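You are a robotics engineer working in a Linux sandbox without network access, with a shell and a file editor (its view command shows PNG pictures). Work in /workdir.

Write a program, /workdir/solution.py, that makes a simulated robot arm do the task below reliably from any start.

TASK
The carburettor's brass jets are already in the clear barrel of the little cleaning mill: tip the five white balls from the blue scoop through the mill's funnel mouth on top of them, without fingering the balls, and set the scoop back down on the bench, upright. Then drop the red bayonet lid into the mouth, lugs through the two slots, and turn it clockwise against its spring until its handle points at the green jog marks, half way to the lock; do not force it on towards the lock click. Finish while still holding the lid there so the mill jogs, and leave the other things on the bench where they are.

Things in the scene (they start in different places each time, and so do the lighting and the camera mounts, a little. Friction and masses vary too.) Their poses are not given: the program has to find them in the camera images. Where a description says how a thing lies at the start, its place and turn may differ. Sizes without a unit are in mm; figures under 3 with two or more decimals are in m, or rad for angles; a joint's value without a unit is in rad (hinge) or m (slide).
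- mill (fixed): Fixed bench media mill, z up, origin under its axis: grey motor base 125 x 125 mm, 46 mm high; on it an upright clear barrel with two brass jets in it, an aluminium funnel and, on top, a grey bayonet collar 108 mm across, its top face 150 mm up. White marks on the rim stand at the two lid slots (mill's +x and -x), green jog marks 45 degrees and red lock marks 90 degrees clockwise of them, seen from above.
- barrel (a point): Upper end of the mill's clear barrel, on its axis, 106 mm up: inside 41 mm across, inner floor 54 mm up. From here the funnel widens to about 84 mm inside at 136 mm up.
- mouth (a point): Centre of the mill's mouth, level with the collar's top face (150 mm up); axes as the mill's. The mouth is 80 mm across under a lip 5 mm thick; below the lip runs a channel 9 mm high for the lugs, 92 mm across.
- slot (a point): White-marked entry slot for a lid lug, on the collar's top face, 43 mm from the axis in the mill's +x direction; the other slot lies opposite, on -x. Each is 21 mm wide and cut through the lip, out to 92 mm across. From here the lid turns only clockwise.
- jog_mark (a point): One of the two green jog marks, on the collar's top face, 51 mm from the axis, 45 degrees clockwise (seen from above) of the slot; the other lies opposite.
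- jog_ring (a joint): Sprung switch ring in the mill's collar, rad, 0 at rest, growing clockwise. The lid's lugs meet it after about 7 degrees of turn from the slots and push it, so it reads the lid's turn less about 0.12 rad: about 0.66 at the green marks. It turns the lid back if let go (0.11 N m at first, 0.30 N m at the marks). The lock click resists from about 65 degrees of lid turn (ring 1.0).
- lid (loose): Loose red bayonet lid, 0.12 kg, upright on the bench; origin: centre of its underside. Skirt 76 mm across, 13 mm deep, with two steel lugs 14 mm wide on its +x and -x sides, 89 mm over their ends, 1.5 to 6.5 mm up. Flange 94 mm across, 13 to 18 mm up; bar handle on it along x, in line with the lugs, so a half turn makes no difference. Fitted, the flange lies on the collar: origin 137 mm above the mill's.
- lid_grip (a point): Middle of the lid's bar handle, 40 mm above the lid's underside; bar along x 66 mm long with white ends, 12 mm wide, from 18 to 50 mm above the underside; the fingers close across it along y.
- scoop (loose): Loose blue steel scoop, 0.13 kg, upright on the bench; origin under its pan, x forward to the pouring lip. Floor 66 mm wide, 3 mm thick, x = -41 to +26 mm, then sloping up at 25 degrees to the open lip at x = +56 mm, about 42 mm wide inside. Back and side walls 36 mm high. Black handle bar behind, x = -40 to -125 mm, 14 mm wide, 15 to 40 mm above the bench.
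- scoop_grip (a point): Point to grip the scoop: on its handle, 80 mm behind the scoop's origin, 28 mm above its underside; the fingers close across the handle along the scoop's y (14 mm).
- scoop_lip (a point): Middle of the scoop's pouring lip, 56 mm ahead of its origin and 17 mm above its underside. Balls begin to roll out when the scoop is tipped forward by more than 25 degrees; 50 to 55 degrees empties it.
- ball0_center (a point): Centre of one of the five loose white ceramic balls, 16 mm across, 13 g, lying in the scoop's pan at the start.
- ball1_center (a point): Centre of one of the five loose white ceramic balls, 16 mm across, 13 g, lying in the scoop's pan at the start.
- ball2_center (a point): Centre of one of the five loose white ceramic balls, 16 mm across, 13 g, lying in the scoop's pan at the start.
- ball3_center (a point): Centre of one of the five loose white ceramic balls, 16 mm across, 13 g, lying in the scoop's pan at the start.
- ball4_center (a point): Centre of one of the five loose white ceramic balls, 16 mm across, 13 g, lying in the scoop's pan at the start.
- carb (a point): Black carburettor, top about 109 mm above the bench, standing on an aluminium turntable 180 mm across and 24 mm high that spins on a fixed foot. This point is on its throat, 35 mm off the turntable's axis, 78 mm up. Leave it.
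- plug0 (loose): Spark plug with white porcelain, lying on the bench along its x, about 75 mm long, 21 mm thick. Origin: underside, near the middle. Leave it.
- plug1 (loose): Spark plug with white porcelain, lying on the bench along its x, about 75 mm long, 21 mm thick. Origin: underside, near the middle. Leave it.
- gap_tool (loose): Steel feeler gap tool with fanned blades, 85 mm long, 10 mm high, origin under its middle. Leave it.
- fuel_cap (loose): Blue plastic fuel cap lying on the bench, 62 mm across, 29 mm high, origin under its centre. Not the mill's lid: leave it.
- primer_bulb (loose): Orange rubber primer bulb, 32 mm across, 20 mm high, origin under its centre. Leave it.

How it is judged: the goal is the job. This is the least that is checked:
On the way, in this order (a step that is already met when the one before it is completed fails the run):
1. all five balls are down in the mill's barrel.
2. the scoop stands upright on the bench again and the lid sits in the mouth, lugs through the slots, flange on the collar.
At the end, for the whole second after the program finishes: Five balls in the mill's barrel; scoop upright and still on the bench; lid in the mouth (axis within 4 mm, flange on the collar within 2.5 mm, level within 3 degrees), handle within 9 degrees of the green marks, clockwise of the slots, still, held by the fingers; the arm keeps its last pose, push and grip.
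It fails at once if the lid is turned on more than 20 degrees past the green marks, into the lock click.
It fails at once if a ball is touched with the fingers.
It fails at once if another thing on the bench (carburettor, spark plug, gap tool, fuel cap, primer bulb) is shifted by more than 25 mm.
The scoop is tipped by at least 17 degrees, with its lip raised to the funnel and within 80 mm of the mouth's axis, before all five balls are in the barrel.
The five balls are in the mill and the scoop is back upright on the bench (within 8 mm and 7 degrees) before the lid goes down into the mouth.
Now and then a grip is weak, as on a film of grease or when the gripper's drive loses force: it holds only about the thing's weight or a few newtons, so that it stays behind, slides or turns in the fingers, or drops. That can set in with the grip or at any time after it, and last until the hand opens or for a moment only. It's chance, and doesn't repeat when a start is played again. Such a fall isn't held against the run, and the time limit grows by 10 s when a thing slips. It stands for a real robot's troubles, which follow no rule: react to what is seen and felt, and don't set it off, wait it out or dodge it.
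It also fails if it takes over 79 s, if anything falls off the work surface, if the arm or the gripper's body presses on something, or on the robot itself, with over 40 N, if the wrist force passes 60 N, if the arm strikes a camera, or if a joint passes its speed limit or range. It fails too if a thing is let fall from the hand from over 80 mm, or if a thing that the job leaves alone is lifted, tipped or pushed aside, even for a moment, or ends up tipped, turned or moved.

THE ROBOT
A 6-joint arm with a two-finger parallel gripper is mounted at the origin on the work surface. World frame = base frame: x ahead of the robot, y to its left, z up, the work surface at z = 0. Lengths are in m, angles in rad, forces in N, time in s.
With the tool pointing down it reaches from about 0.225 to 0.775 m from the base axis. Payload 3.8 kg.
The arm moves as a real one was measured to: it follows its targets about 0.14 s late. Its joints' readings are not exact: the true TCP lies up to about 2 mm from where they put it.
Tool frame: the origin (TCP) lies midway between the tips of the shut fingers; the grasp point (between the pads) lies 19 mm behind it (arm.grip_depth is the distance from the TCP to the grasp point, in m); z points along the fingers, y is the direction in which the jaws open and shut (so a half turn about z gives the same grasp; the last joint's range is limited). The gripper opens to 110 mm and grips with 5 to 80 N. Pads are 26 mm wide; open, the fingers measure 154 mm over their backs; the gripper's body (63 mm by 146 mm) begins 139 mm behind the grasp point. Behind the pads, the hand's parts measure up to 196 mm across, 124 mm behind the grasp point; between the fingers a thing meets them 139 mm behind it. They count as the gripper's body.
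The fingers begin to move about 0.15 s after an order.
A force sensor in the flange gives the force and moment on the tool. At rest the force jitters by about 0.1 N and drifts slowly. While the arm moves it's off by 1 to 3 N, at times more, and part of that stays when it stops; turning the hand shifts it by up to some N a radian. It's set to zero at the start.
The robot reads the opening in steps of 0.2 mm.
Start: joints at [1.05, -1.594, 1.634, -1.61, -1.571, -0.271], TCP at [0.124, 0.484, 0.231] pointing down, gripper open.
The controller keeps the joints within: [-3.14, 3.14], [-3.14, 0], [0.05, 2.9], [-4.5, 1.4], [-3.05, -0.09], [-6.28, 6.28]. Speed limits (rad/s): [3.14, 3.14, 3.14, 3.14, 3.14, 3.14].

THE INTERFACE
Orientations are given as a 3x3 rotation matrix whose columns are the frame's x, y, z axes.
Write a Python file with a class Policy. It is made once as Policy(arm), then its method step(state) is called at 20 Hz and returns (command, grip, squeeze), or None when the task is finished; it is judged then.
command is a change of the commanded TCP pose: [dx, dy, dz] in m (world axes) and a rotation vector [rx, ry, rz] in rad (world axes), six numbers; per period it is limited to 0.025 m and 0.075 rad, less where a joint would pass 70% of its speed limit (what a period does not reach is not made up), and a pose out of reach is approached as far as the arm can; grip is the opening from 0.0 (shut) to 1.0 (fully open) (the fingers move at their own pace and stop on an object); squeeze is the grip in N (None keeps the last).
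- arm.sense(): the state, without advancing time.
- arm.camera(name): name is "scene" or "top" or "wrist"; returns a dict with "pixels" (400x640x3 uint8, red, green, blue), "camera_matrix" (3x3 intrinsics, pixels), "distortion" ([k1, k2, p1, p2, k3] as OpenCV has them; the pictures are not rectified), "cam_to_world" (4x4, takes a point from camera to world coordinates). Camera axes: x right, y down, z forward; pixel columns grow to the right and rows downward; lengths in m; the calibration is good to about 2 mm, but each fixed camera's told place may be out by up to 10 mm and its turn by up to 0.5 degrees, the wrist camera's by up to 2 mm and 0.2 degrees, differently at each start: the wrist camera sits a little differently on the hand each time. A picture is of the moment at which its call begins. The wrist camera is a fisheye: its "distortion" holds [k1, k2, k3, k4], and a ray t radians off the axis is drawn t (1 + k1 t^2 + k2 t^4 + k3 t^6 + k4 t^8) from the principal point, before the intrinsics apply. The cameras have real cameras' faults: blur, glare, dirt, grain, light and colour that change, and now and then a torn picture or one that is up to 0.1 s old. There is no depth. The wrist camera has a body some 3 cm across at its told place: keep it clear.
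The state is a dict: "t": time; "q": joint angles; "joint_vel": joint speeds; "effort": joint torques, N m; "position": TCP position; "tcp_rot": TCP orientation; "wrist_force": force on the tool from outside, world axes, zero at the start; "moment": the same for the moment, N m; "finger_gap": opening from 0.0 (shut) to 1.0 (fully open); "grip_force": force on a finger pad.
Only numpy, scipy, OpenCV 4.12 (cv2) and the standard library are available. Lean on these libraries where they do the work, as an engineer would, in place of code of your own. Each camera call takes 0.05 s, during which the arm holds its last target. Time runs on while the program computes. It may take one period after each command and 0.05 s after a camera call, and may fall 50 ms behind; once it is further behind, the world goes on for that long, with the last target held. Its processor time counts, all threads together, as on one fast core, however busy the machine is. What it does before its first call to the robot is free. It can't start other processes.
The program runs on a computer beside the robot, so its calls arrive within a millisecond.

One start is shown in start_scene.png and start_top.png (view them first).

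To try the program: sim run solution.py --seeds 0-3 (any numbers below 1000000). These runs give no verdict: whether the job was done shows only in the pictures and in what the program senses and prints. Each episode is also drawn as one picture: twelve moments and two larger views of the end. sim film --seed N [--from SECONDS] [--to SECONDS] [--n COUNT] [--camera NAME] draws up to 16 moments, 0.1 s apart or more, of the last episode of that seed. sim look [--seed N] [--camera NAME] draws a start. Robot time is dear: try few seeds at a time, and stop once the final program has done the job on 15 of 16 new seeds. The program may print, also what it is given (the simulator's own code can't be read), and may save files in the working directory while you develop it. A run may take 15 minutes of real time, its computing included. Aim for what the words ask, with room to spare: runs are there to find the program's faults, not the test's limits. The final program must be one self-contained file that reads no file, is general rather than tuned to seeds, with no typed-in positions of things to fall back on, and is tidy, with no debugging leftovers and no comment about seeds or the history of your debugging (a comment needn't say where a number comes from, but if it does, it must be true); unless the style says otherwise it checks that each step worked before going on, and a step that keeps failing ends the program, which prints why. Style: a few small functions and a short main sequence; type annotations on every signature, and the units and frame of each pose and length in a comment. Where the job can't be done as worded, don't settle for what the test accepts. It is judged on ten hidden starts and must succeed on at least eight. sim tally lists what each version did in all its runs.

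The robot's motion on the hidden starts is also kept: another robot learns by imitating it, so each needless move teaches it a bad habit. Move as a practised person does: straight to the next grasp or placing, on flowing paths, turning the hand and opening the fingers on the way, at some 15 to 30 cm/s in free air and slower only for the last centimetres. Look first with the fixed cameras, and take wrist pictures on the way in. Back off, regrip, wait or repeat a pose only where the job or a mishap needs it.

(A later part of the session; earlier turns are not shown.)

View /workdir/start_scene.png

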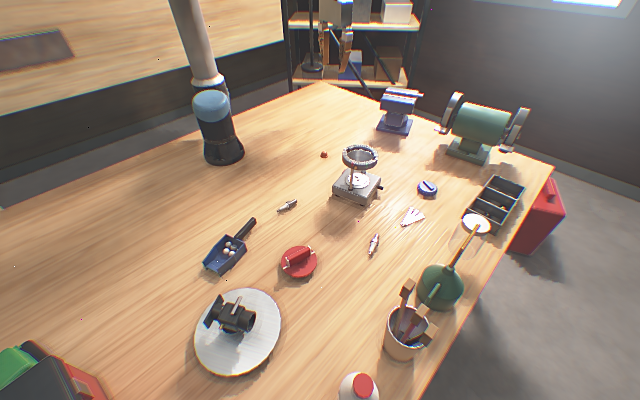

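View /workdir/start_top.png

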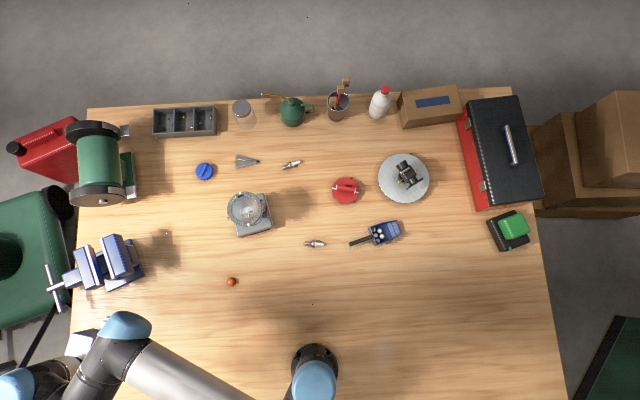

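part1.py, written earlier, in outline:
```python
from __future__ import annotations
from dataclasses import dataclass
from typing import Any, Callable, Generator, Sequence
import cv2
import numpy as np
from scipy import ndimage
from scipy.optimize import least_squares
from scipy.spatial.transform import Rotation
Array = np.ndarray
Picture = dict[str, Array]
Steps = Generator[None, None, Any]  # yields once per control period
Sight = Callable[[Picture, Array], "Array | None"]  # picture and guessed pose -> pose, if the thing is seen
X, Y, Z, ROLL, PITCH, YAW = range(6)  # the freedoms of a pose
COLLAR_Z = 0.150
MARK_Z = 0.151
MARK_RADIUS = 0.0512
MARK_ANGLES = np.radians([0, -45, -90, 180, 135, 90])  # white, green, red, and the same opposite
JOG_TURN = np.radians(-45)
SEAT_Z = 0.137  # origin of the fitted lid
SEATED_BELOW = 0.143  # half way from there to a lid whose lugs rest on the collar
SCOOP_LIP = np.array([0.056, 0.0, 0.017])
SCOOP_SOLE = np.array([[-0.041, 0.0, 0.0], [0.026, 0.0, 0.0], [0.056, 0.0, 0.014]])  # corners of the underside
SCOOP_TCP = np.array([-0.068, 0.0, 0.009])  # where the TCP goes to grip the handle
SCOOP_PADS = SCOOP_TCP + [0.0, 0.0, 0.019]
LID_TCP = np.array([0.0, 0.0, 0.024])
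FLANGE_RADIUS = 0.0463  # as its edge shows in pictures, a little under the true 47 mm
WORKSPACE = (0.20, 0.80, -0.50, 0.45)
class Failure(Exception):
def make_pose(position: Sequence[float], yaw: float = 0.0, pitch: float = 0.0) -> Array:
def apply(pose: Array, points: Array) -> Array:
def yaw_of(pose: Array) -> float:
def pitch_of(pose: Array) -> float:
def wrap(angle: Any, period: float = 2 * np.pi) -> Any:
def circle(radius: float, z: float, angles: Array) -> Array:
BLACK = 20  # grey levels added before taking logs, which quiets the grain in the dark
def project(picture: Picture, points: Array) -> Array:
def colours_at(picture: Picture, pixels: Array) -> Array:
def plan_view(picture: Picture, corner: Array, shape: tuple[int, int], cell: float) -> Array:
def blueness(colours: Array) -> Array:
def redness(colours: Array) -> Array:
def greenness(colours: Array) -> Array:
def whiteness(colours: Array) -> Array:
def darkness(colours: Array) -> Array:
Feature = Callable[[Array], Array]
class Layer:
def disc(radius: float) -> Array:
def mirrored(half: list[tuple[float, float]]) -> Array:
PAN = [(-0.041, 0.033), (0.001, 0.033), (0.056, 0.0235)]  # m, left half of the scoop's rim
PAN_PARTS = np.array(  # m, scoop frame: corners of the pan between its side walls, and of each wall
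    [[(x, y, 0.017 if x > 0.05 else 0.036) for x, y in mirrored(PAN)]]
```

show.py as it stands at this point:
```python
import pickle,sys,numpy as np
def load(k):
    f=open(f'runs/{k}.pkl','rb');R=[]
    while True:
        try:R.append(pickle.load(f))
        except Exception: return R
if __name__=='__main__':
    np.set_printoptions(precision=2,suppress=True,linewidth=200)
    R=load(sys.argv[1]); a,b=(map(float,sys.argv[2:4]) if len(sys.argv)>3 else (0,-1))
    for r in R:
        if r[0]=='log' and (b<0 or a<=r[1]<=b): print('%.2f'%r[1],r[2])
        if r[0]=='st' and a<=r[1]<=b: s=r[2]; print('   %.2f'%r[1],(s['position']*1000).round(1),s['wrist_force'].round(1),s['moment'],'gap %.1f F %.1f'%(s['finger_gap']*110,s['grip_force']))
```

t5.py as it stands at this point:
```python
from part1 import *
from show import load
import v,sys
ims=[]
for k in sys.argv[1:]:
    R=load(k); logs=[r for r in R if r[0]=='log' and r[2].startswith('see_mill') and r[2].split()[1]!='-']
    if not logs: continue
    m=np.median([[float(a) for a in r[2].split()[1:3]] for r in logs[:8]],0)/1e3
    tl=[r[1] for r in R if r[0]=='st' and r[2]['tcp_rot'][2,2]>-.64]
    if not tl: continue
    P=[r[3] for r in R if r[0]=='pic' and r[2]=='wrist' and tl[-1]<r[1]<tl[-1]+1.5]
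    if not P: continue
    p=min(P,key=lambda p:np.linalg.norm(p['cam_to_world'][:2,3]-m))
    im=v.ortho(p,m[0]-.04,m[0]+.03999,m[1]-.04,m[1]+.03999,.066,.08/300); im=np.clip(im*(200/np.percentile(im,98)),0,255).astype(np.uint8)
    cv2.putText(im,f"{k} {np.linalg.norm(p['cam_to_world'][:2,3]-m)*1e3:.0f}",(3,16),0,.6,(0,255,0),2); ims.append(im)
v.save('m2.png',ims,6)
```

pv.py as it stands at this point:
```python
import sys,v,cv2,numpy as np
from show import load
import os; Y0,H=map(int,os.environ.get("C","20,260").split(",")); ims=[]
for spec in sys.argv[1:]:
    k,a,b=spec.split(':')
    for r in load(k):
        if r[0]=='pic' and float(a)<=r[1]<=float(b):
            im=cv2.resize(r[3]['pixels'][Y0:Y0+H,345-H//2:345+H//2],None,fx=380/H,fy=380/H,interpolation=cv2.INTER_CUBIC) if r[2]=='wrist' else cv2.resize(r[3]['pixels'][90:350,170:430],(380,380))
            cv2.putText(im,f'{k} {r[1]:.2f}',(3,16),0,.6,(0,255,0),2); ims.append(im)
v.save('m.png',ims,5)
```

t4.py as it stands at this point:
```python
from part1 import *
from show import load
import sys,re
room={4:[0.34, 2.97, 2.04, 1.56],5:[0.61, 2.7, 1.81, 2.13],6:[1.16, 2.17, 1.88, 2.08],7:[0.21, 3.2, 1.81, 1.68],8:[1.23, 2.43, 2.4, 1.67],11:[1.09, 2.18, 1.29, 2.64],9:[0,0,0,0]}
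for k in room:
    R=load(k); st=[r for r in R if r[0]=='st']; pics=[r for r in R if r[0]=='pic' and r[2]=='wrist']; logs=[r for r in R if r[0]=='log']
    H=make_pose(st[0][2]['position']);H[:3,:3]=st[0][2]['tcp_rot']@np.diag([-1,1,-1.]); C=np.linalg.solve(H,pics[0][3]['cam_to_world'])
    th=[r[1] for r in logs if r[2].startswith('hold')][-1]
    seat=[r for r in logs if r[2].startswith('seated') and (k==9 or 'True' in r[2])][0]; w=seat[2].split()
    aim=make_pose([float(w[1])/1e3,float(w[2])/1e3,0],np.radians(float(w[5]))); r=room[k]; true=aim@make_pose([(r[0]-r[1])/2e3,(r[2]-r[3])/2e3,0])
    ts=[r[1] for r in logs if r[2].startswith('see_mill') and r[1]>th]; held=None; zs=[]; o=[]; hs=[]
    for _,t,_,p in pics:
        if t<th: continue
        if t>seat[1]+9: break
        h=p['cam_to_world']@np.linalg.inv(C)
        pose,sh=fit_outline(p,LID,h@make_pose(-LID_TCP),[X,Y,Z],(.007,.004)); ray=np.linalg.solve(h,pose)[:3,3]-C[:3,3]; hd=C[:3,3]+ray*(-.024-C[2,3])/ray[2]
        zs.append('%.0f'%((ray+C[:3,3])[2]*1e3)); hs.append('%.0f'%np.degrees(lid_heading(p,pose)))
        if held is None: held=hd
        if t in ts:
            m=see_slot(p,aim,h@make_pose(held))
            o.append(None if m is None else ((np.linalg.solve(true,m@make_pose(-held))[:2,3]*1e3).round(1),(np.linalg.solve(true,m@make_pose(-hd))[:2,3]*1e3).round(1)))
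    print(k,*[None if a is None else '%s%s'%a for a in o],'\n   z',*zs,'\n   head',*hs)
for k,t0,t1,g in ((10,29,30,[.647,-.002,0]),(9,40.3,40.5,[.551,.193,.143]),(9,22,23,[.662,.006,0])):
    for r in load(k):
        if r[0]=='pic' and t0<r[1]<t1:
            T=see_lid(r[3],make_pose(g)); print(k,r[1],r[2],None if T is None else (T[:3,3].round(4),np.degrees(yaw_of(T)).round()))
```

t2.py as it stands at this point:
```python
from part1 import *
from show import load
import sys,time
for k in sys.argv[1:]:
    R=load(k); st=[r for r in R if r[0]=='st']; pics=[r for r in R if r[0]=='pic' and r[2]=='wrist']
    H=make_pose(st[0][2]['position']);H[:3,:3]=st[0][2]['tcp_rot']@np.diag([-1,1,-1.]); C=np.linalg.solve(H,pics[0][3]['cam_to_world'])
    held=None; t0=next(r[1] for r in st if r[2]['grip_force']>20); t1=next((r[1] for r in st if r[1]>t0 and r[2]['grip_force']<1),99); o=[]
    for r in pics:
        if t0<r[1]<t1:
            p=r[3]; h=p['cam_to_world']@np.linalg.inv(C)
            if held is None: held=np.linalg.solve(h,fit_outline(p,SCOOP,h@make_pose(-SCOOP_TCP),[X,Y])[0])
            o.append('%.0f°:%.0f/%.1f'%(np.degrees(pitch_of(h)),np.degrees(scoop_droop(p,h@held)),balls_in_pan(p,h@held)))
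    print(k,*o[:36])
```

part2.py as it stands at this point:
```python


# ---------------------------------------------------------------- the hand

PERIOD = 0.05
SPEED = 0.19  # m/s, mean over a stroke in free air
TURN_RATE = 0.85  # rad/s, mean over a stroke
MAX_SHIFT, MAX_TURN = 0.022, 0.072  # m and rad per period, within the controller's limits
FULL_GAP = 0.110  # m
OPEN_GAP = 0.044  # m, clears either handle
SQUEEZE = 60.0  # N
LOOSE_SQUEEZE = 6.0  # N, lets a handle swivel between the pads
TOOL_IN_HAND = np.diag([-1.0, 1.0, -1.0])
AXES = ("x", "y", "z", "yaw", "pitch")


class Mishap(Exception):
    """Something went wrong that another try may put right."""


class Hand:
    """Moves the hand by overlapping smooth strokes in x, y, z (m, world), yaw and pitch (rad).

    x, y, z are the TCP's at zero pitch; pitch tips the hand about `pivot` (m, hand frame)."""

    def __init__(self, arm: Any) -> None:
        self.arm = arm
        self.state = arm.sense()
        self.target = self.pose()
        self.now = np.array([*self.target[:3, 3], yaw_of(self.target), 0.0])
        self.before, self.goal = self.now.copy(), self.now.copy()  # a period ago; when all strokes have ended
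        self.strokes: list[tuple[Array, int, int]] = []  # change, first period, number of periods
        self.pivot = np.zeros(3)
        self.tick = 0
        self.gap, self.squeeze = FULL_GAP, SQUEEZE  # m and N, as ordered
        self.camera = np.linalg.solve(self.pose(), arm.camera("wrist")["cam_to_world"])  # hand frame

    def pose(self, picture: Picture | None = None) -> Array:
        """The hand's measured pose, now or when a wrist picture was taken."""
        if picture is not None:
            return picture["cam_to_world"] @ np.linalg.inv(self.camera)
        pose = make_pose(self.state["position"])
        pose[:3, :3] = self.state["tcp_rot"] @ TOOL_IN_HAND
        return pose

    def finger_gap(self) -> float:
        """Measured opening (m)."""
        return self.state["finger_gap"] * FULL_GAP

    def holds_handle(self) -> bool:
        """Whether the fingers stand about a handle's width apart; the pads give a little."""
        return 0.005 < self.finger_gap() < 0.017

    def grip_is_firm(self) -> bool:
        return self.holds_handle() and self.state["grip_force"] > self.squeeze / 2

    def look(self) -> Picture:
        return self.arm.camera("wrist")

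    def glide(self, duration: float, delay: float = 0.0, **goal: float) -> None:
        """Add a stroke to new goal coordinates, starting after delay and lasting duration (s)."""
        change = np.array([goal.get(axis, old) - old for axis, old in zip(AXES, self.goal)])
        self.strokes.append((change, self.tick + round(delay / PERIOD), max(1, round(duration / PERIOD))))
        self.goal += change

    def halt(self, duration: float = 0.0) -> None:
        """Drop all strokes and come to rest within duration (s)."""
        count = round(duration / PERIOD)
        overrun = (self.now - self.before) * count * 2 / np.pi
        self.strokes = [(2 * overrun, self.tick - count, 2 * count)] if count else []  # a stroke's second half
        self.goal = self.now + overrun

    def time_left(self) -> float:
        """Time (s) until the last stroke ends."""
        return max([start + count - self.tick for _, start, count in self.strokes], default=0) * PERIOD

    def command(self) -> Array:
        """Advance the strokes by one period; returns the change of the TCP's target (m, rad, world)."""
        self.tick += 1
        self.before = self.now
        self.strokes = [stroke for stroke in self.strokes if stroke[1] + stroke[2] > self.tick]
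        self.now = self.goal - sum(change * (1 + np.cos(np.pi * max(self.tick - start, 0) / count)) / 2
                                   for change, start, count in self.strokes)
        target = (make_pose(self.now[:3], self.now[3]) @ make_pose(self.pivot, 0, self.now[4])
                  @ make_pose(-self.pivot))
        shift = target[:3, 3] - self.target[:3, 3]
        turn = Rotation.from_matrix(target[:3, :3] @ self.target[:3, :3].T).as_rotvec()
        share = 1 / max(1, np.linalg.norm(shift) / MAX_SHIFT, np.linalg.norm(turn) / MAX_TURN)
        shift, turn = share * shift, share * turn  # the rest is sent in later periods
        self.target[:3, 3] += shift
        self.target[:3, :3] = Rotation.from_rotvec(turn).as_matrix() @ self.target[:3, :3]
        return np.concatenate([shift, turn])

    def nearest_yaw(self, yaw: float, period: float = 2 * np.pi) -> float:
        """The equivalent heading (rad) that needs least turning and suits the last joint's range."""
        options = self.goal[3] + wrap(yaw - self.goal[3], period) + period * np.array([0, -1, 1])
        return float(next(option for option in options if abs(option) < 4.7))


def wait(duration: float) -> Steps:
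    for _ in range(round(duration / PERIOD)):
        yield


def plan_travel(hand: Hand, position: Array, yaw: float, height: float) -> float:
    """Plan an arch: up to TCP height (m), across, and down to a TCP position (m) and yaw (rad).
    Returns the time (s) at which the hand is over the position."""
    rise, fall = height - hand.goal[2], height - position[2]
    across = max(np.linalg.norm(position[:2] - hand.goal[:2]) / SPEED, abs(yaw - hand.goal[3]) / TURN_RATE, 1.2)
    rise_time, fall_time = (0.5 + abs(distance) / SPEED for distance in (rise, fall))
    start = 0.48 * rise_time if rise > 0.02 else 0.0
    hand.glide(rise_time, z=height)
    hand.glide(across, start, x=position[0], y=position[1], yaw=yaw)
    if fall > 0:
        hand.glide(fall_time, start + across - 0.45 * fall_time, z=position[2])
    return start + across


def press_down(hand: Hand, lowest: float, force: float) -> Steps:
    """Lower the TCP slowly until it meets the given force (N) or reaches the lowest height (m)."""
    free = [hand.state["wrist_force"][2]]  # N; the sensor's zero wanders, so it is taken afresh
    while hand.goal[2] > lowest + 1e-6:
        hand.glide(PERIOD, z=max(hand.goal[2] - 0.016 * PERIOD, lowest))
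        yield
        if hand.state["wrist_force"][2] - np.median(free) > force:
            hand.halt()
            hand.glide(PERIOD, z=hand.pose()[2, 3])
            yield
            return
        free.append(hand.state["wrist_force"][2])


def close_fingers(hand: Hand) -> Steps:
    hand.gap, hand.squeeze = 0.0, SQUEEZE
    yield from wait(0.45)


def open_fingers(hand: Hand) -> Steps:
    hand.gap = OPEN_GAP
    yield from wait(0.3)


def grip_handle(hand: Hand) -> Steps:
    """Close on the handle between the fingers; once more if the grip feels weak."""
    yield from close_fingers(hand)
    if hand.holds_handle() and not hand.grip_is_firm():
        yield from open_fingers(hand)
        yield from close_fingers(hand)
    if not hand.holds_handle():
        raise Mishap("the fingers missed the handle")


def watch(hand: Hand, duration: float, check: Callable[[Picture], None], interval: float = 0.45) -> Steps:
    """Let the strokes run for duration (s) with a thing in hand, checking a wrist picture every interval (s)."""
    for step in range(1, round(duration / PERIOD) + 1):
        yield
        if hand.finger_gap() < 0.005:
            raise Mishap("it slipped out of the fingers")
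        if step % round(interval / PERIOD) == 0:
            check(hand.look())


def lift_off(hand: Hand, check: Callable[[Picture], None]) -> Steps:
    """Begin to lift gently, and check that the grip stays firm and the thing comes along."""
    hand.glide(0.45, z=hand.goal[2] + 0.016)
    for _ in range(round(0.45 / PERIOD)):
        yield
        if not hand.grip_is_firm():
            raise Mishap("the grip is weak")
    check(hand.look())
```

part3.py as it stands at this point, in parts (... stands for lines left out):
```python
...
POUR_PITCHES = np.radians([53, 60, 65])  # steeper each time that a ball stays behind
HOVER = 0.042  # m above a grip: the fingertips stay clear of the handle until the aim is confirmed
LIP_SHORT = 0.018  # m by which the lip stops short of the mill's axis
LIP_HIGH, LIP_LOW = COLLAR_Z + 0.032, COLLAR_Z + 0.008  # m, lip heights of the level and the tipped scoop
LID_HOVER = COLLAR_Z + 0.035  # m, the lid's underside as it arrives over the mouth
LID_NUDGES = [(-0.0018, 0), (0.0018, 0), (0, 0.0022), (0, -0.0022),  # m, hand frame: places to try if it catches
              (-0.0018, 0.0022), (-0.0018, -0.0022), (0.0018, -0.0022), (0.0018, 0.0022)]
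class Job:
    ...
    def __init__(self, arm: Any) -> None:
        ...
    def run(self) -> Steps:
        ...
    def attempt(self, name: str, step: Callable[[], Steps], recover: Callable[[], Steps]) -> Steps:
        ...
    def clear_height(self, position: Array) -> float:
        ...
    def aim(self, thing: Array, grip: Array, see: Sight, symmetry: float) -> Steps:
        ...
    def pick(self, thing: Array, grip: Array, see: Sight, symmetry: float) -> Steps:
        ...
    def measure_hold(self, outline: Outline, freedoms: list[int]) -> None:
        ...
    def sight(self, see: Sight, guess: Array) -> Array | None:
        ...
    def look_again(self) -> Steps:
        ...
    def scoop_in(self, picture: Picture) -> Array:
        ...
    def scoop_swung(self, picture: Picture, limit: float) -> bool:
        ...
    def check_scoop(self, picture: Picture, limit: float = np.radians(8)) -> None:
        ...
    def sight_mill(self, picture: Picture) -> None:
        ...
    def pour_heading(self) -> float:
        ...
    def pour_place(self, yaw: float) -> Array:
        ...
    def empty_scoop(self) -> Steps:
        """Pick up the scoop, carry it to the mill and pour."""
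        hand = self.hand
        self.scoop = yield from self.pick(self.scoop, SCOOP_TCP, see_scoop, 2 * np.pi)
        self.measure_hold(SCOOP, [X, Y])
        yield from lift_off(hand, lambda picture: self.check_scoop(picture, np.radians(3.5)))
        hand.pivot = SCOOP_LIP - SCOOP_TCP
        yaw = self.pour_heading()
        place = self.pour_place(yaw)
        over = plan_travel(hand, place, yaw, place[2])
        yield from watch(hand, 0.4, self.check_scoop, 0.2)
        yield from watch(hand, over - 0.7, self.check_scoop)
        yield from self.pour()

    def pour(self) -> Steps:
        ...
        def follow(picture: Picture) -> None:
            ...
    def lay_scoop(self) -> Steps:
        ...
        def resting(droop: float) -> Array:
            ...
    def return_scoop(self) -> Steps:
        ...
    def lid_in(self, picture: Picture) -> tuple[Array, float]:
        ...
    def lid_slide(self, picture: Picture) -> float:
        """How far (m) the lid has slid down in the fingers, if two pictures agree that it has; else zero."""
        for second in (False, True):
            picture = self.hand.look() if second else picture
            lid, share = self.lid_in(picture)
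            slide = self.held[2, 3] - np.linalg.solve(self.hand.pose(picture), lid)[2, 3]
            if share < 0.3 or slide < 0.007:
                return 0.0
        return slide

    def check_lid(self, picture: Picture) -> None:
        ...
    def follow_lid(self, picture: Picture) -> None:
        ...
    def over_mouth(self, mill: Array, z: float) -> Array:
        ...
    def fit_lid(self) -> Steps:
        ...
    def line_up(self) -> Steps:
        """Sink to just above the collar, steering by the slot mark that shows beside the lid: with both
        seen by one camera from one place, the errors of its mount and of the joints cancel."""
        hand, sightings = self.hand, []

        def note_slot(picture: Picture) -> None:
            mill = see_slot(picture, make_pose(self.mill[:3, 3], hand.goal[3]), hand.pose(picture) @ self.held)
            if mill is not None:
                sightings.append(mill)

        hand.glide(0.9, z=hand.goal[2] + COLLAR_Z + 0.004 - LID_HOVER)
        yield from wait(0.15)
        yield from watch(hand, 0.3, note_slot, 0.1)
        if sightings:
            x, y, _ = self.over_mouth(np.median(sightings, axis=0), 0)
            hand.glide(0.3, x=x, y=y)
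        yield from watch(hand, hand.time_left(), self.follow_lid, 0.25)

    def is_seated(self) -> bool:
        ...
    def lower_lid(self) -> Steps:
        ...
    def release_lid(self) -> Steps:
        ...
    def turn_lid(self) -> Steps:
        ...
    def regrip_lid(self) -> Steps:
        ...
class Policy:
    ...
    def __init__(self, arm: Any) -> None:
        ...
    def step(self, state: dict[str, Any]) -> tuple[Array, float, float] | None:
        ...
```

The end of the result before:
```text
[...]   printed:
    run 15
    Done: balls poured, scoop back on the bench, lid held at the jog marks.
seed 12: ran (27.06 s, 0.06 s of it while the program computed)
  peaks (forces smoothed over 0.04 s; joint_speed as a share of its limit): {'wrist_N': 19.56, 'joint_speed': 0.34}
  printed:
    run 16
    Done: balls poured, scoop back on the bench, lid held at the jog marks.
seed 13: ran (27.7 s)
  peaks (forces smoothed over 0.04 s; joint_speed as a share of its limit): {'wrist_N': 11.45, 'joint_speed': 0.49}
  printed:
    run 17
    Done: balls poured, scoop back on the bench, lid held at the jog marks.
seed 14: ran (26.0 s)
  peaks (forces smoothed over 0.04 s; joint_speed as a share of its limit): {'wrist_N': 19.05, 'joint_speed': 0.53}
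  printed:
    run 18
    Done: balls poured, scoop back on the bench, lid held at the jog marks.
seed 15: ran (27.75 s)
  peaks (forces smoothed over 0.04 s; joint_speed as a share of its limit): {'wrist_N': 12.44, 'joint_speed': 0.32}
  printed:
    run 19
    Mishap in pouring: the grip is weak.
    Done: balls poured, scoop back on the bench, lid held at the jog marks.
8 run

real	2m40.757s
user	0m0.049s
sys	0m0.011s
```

```bash
cd /workdir; cat > summ.py <<'E'
from part1 import *
from show import load
import sys,v
ims=[]
for k in sys.argv[1:]:
    R=load(k); L=[r for r in R if r[0]=='log']; S=[r for r in R if r[0]=='st']
    g=lambda n:[r[2].split() for r in L if r[2].startswith(n+' ')]
    print(k,'T %.1f'%S[-1][1],'seat',[(w[3],w[-1]) for w in g('seated')],'mill %d/%d'%(sum(w[1]!='-' for w in g('see_mill')),len(g('see_mill'))),'slot',[w[1:3] for w in g('see_slot')],'head',g('lid_heading')[-1][-1],
      'droop max',max(float(w[2]) for w in g('scoop_droop')),'balls',[round(float(w[2]),1) for w in g('balls_in_pan')],'miss',sum(w[1]=='-' for w in g('see_lid')),sum(w[1]=='-' for w in g('see_scoop')),'minF',min([round(r[2]['grip_force']) for r in S if 5<r[2]['finger_gap']*110<13 and r[3] is not None and r[3][1]==0]))
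    p=[r[3] for r in R if r[0]=='pic' and r[2]=='wrist'][-1]['pixels'][140:260,285:405]; ims.append(cv2.resize(np.clip(p*(220/np.percentile(p,98)),0,255).astype(np.uint8),(300,300),interpolation=cv2.INTER_CUBIC))
v.save('m.png',ims,6)
E
cat > prof.py <<'E'
from show import load
import sys,cv2,numpy as np
ims=[]
for k in sys.argv[1:]:
    S=[r for r in load(k) if r[0]=='st']; t=np.array([r[1] for r in S]); P=np.array([r[2]['position'] for r in S]); sp=np.linalg.norm(np.gradient(P,t,axis=0),axis=1)
    im=np.full((320,1800,3),255,np.uint8)
    for y in (0,.1,.2,.3): cv2.line(im,(0,int(310-y*750)),(1800,int(310-y*750)),(200,200,200))
    for x in range(0,40): cv2.putText(im,str(x),(x*58,318),0,.35,(0,0,0))
    for a,c in ((sp,(0,0,255)),(P[:,2],(255,0,0)),(np.array([r[2]['finger_gap']*.11 for r in S]),(0,160,0))): cv2.polylines(im,[np.c_[t*58,310-a*750].astype(np.int32)],False,c)
    ims.append(im)
cv2.imwrite('m3.png',np.vstack(ims))
E
python3 summ.py $(seq 12 19); python3 t5.py $(seq 12 19); python3 prof.py 12 13 18; python3 -c "
import cv2,numpy as np
cv2.imwrite('m.png',np.vstack([cv2.imread(f) for f in ('m.png','m2.png','m3.png')]))"
```

View /workdir/m.png

```text
12 T 27.1 seat [('160.6', 'True')] mill 10/10 slot [['555.3', '153.0'], ['555.3', '153.0'], ['555.2', '152.6']] head 2.000 droop max 1.0 balls [5.0, 4.9, 4.8, 4.9, 1.2, 0.0, 0.0, 0.0, 0.0, 0.0] miss 0 0 minF 60
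13 T 27.3 seat [('160.4', 'True')] mill 10/10 slot [['492.2', '258.9'], ['492.6', '259.0'], ['492.6', '259.0']] head 1.000 droop max 1.0 balls [5.8, 5.4, 5.3, 4.9, 1.6, 0.0, 0.0, 0.0, 0.0, 0.0] miss 0 0 minF 60
14 T 27.6 seat [('160.4', 'True')] mill 10/10 slot [['547.6', '161.3'], ['547.7', '161.0'], ['547.7', '161.0']] head 1.000 droop max 1.0 balls [3.8, 2.2, 4.3, 3.0, 2.2, 0.0, 0.0, 0.0, 0.0, 0.0] miss 0 0 minF 60
15 T 26.7 seat [('160.4', 'True')] mill 10/10 slot [['473.9', '191.2'], ['473.9', '191.2'], ['473.9', '191.2']] head 0.000 droop max 1.0 balls [2.9, 2.9, 2.6, 4.9, 2.0, 0.0, 0.0, 0.0, 0.0, 0.0] miss 0 0 minF 60
16 T 25.7 seat [('160.3', 'True')] mill 10/10 slot [['484.1', '253.3'], ['484.1', '253.3'], ['484.0', '253.0']] head 0.000 droop max -1.0 balls [6.8, 5.4, 4.9, 5.7, 0.2, 0.0, 0.0, 0.0, 0.0, 0.0] miss 0 0 minF 60
17 T 26.4 seat [('167.1', 'True')] mill 9/10 slot [['546.4', '240.2'], ['546.4', '240.2'], ['546.4', '239.8']] head 3.000 droop max 0.0 balls [6.1, 5.2, 4.9, 5.0, 1.8, 0.0, 0.0, 0.0, 0.0, 0.0] miss 0 0 minF 10
18 T 24.6 seat [('160.4', 'True')] mill 10/10 slot [['542.5', '171.8'], ['542.5', '171.8'], ['542.5', '171.8']] head 0.000 droop max 0.0 balls [6.7, 5.1, 4.7, 4.7, 1.0, 0.0, 0.0, 0.0, 0.0, 0.0] miss 0 0 minF 60
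19 T 26.4 seat [('160.7', 'True')] mill 9/10 slot [['527.8', '232.2'], ['527.8', '232.2'], ['527.6', '232.7']] head 2.000 droop max -1.0 balls [6.3, 5.0, 4.4, 4.4, 1.1, 0.0, 0.0, 0.0, 0.0, 0.0] miss 0 0 minF 60
```

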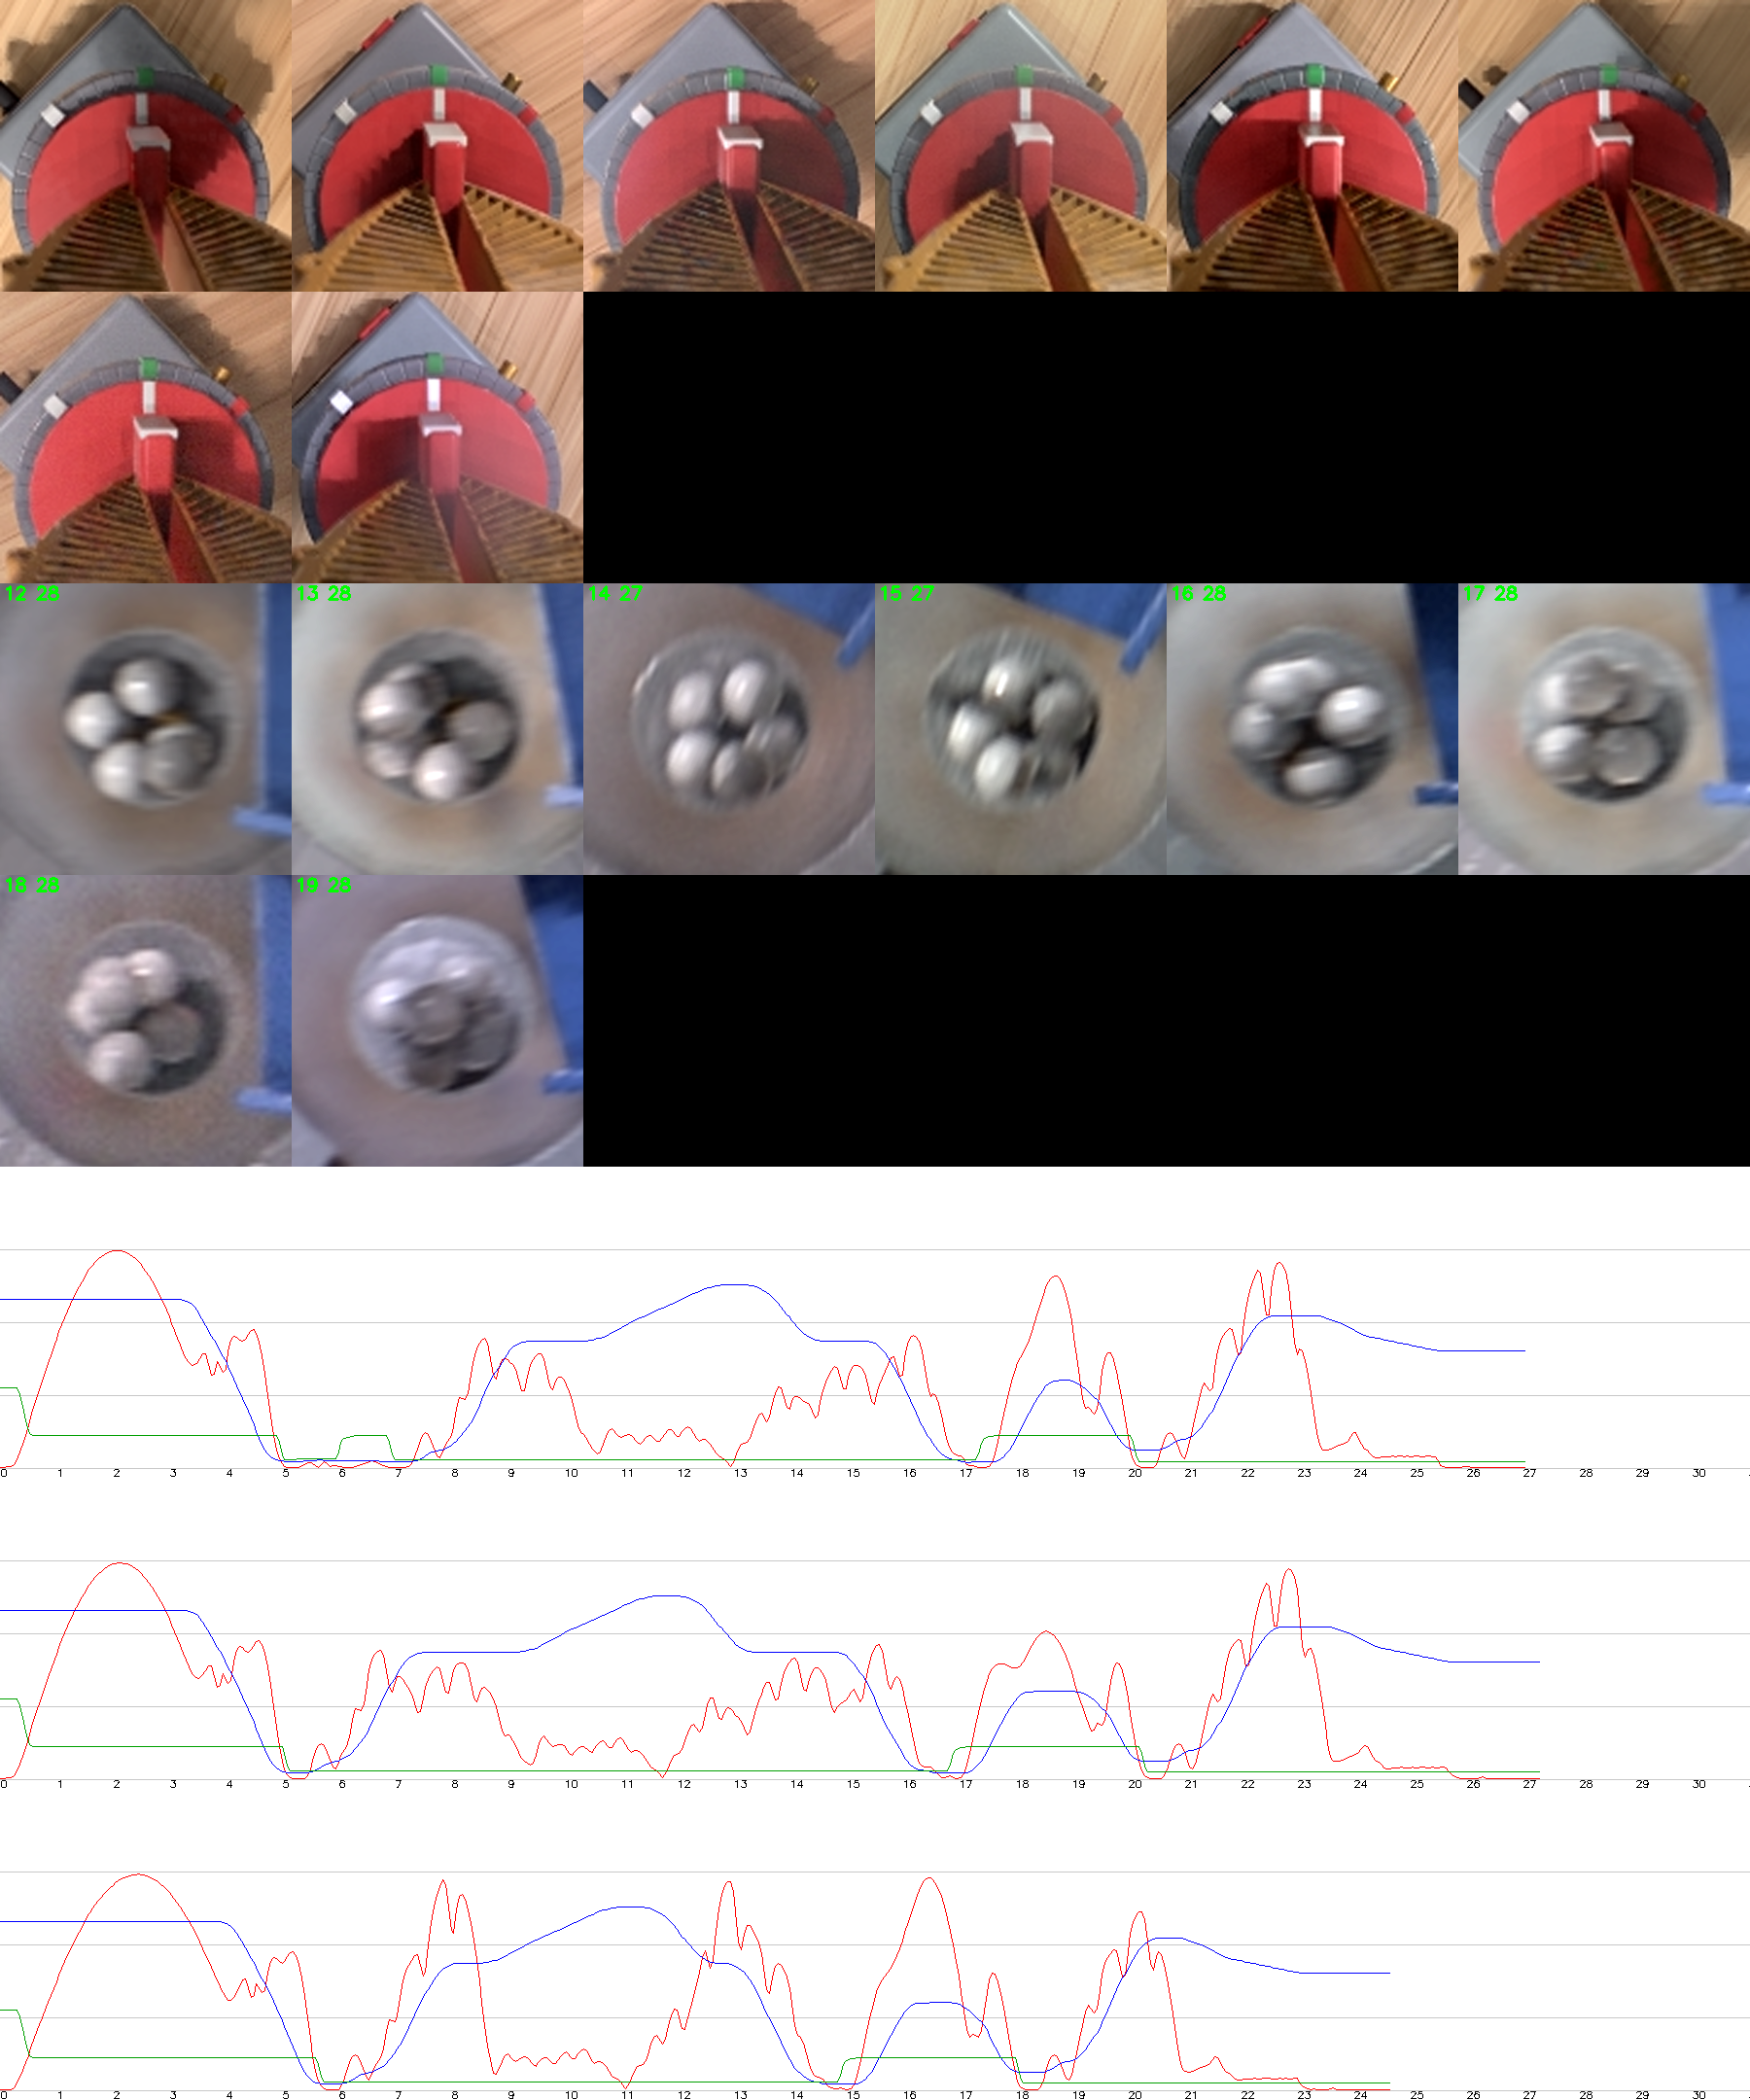

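```bash
cd /workdir; C=10,130 python3 pv.py 12:11.4:14.4 10:20.7:23.2; python3 show.py 17 19.5 25.2 | awk 'NR%3==0 || !/gap/' | cut -c1-110; ls pics | tail -9
```

View /workdir/m.png

```text
   19.60 [595.9  77.5  88.9] [5.1 3.6 1. ] [ 0.01 -0.03  0.13] gap 44.0 F 0.0
   19.75 [593.1  76.   67.8] [4.  3.7 0.6] [-0.02  0.01  0.12] gap 44.0 F 0.0
   19.90 [591.7  75.6  45. ] [ 4.8  3.3 -0.8] [-0.    0.01  0.13] gap 44.0 F 0.0
   20.05 [591.4  75.6  29.9] [ 4.4  4.4 -0.3] [-0.    0.01  0.13] gap 44.0 F 0.0
   20.20 [591.4  75.6  24.7] [ 4.6  2.8 -0. ] [ 0.   -0.01  0.12] gap 34.9 F 0.0
   20.35 [591.5  75.6  24.1] [3.8 3.5 2.4] [0.06 0.33 0.13] gap 9.6 F 60.0
20.45 hold -1.3 -1.1 -24.0 yaw -0.0 pitch -0.0 
   20.45 [591.6  75.6  24.1] [3.8 3.4 2.5] [0.04 0.31 0.12] gap 9.6 F 60.0
   20.65 [591.3  75.6  24.5] [ 4.9  3.3 -1.9] [-0.01 -0.02  0.12] gap 9.6 F 60.0
   20.80 [591.3  75.6  29.3] [ 4.4  3.5 -2.2] [0.   0.   0.12] gap 9.6 F 60.0
20.95 lid_in -0.8 -1.0 -22.2 yaw -0.0 pitch -0.0 0.542 0.014
   21.10 [591.5  75.6  39.6] [ 4.7  3.4 -1.8] [-0.01  0.01  0.13] gap 9.6 F 60.0
   21.25 [591.3  75.6  43.9] [ 5.4  3.8 -2.3] [-0.   -0.01  0.12] gap 9.6 F 60.0
   21.40 [591.3  75.6  55.9] [ 4.2  2.7 -1.6] [-0.01 -0.02  0.12] gap 9.6 F 60.0
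21.45 lid_in -0.9 -1.0 -22.6 yaw -0.0 pitch 0.0 0.542 0.039
   21.55 [591.7  75.6  73.7] [ 5.   3.5 -1.4] [-0.   -0.07  0.13] gap 9.6 F 60.0
   21.70 [591.4  75.6  92.3] [ 5.2  3.2 -2.2] [-0.   -0.01  0.12] gap 9.6 F 60.0
   21.85 [591.3  76.5 118.9] [ 5.   2.6 -2.1] [-0.13 -0.04  0.12] gap 9.6 F 60.0
21.95 lid_in -0.8 -0.8 -21.8 yaw -0.0 pitch -0.0 0.542 0.116
   21.95 [590.2  81.  137.5] [ 4.2  3.  -0.8] [-0.17 -0.04  0.12] gap 9.6 F 60.0
   22.15 [585.5  97.9 165.8] [ 5.7  0.9 -2.3] [-0.2  -0.06  0.12] gap 9.6 F 60.0
   22.30 [579.3 122.2 186.1] [ 5.5  2.1 -0.9] [-0.11 -0.01  0.12] gap 9.6 F 60.0
22.45 lid_in -0.7 -0.7 -22.6 yaw -0.0 pitch -0.0 0.542 0.179
   22.60 [563.9 178.9 207.5] [ 4.9  2.2 -0.9] [-0.15 -0.02  0.12] gap 9.6 F 60.0
   22.75 [557.  204.3 208.8] [ 4.8  4.3 -2.1] [ 0.05 -0.    0.13] gap 9.6 F 60.0
   22.90 [550.8 226.7 208.9] [ 4.5  3.8 -1.2] [0.11 0.06 0.13] gap 8.1 F 60.1
   23.05 [547.4 239.3 208.5] [ 4.7  4.6 -1.4] [0.16 0.05 0.13] gap 8.1 F 60.0
23.15 see_slot 546.4 240.2 0.0 yaw -10.2 pitch -0.0 
   23.15 [546.7 241.8 207.1] [ 4.9  3.7 -1.4] [0.05 0.01 0.12] gap 8.1 F 60.0
23.30 see_slot 546.4 240.2 0.0 yaw -10.2 pitch -0.0 
   23.30 [546.5 242.5 203.4] [ 4.7  3.5 -1.6] [ 0.01 -0.01  0.14] gap 8.1 F 60.0
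23.45 see_slot 546.4 239.8 0.0 yaw -10.2 pitch -0.0 
   23.45 [546.5 242.6 198.8] [ 5.1  3.1 -1.1] [-0.01 -0.03  0.14] gap 8.1 F 60.0
   23.65 [546.7 242.4 191.7] [ 4.8  3.1 -1.3] [ 0.02 -0.    0.11] gap 8.1 F 60.0
23.75 lid_in -0.3 -0.9 -27.5 yaw -0.0 pitch 0.0 0.542 0.160
   23.75 [547.1 242.  187.1] [ 4.9  3.7 -1.9] [-0.    0.    0.15] gap 8.1 F 60.0
   23.95 [547.7 241.2 180.7] [ 4.1  3.3 -1.5] [-0.01 -0.01  0.13] gap 8.1 F 60.0
   24.10 [547.8 241.1 178.1] [ 4.5  3.6 -1.5] [ 0.   -0.01  0.13] gap 8.1 F 60.0
   24.25 [547.8 241.1 175.9] [ 4.6  3.5 -1.3] [-0.   -0.01  0.11] gap 8.1 F 60.0
   24.40 [547.8 241.1 173.5] [ 4.7  3.7 -0.9] [-0.   -0.01  0.12] gap 8.1 F 60.0
   24.55 [547.8 241.1 171.1] [ 5.   3.3 -1.1] [-0.   -0.02  0.12] gap 8.1 F 60.0
   24.70 [547.9 241.1 168.7] [ 4.7  3.3 -1.5] [ 0.01 -0.01  0.12] gap 8.1 F 60.0
24.85 lid_in -0.9 -0.9 -28.5 yaw -0.0 pitch 0.0 0.542 0.139
24.85 seated 548.1 241.1 167.1 yaw -10.2 pitch -0.1 True
   24.95 [548.  241.1 167.3] [3.7 3.2 2.8] [-0.11  0.32  0.15] gap 8.1 F 60.0
   25.10 [548.  241.1 167.4] [4.6 3.3 1.2] [-0.05  0.13  0.18] gap 8.1 F 60.0
look_1.png
look_2.png
look_3.png
look_4.png
look_5.png
look_6.png
look_7.png
look_8.png
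look_9.png
```

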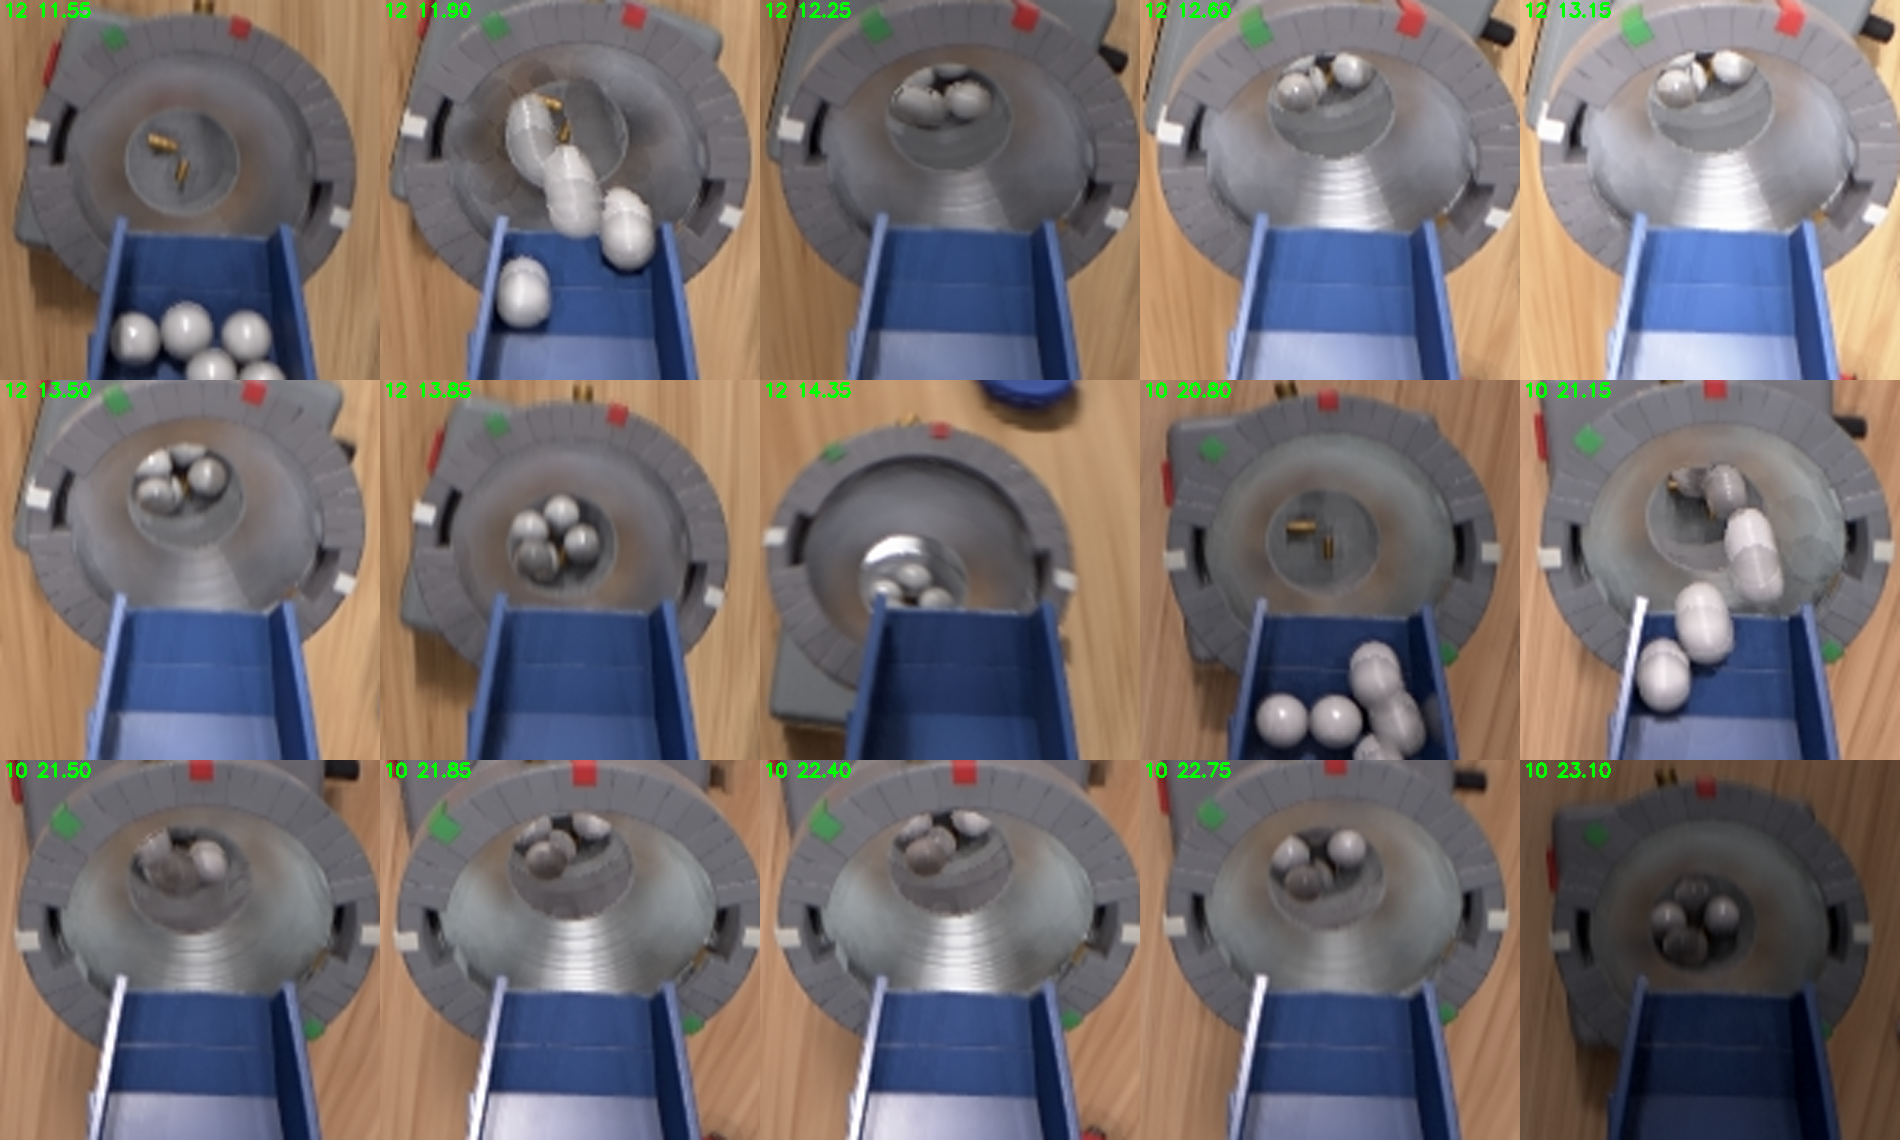

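```bash
cd /workdir; python3 - <<'E'
s=open('part2.py').read()
a=s.index("def watch"); b=s.index("def lift_off")
s=s[:a]+'''def watch(hand: Hand, duration: float, check: Callable[[Picture], None], interval: float = 1.0) -> Steps:
    """Let the strokes run for duration (s) with a thing in hand. A wrist picture is checked every
    interval (s), and soon after the grip feels different."""
    due, gap = round(interval / PERIOD), hand.finger_gap()
    for _ in range(round(duration / PERIOD)):
        yield
        if hand.finger_gap() < 0.005:
            raise Mishap("it slipped out of the fingers")
        due -= 1
        if abs(hand.finger_gap() - gap) > 0.0005 or hand.state["grip_force"] < 0.9 * hand.squeeze:
            due = min(due, 2)
        if due == 0:
            check(hand.look())
            due, gap = round(interval / PERIOD), hand.finger_gap()


'''+s[b:]
open('part2.py','w').write(s)
s=open('part3.py').read()
s=s.replace("slide < 0.007","slide < 0.005").replace("COLLAR_Z + 0.004 - LID_HOVER","COLLAR_Z + 0.005 - LID_HOVER")
s=s.replace("yield from watch(hand, 0.4, self.check_scoop, 0.2)\n        yield from watch(hand, over - 0.7, self.check_scoop)","yield from watch(hand, 0.3, self.check_scoop, 0.3)\n        yield from watch(hand, over - 0.6, self.check_scoop)")
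open('part3.py','w').write(s)
E
cat > inject.py <<'E'

_Q=Policy
class Policy(_Q):
    n=0; was=False; weak=False; done=False; k=0
    def step(s,st):
        r=super().step(st)
        if r is None: return r
        mode=int(os.path.basename(_f.name)[:-4])%len(MODES); mode=MODES[mode]
        if s.k==0: print('mode',mode)
        s.k+=1
        h=s.job.hand; lid=h.gap==0 and s.job.held[2,3]<-.015; scoop=h.gap==0 and s.job.held[0,3]>.05; z=st['position'][2]; pitch=h.now[4]
        if pitch>.8: s.was=True
        trig={'carry':scoop and z>.13,'pour':scoop and pitch>.3,'back':scoop and s.was and pitch<.01,'turn':lid and z<.165 and z>.15 and h.now[3]-h.goal[3]>.3 and h.now[3]-h.goal[3]<.4 and h.goal[2]<.165,'drop':lid and z>.075 and z<.12 and h.goal[2]>.15}[mode]
        if trig and not s.done: s.weak=s.done=True; print('inject',st['t'])
        if h.gap>0: s.weak=False
        if s.weak and mode=='drop':
            s.n+=1
            return (r[0],.14,5.) if s.n<6 else r
        return (r[0],r[1],5.) if s.weak else r
MODES=['carry','pour','back','turn','drop']
E
cat part1.py part2.py part3.py harness.py inject.py > dev.py; time sim run dev.py --seeds 16-20
```

```text
seed 16: ran (31.64 s, 0.09 s of it while the program computed)
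  peaks (forces smoothed over 0.04 s; joint_speed as a share of its limit): {'wrist_N': 16.35, 'joint_speed': 0.46}
  printed:
    run 21
    mode pour
    Mishap in pouring: the grip is weak.
    inject 11.5917
    Done: balls poured, scoop back on the bench, lid held at the jog marks.
seed 17: ran (39.85 s)
  peaks (forces smoothed over 0.04 s; joint_speed as a share of its limit): {'wrist_N': 15.24, 'joint_speed': 0.59}
  printed:
    run 20
    mode carry
    inject 7.1
    Mishap in pouring: the scoop turned in the fingers.
    Mishap in putting the scoop back: the scoop turned in the fingers.
    Mishap in fitting the lid: the grip is weak.
    Mishap in fitting the lid: the grip is weak.
    Done: balls poured, scoop back on the bench, lid held at the jog marks.
seed 18: ran (27.02 s, 0.07 s of it while the program computed)
  peaks (forces smoothed over 0.04 s; joint_speed as a share of its limit): {'wrist_N': 16.95, 'joint_speed': 0.49}
  printed:
    run 22
    mode back
    inject 12.5167
    Done: balls poured, scoop back on the bench, lid held at the jog marks.
seed 19: ran (25.45 s)
  peaks (forces smoothed over 0.04 s; joint_speed as a share of its limit): {'wrist_N': 14.75, 'joint_speed': 0.43}
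  printed:
    run 23
    mode turn
    Done: balls poured, scoop back on the bench, lid held at the jog marks.
seed 20: ran (35.63 s, 0.07 s of it while the program computed)
  peaks (forces smoothed over 0.04 s; joint_speed as a share of its limit): {'wrist_N': 19.17, 'joint_speed': 0.34}
  printed:
    run 24
    mode drop
    inject 21.825
    Mishap in fitting the lid: it slipped out of the fingers.
    Done: balls poured, scoop back on the bench, lid held at the jog marks.
seed 16 drawn, picture: /workdir/pics/film_42_16.png
seed 17 drawn, picture: /workdir/pics/film_42_17.png
seed 18 drawn, picture: /workdir/pics/film_42_18.png
seed 19 drawn, picture: /workdir/pics/film_42_19.png
seed 20 drawn, picture: /workdir/pics/film_42_20.png
5 run

real	2m10.447s
user	0m0.052s
sys	0m0.004s
```

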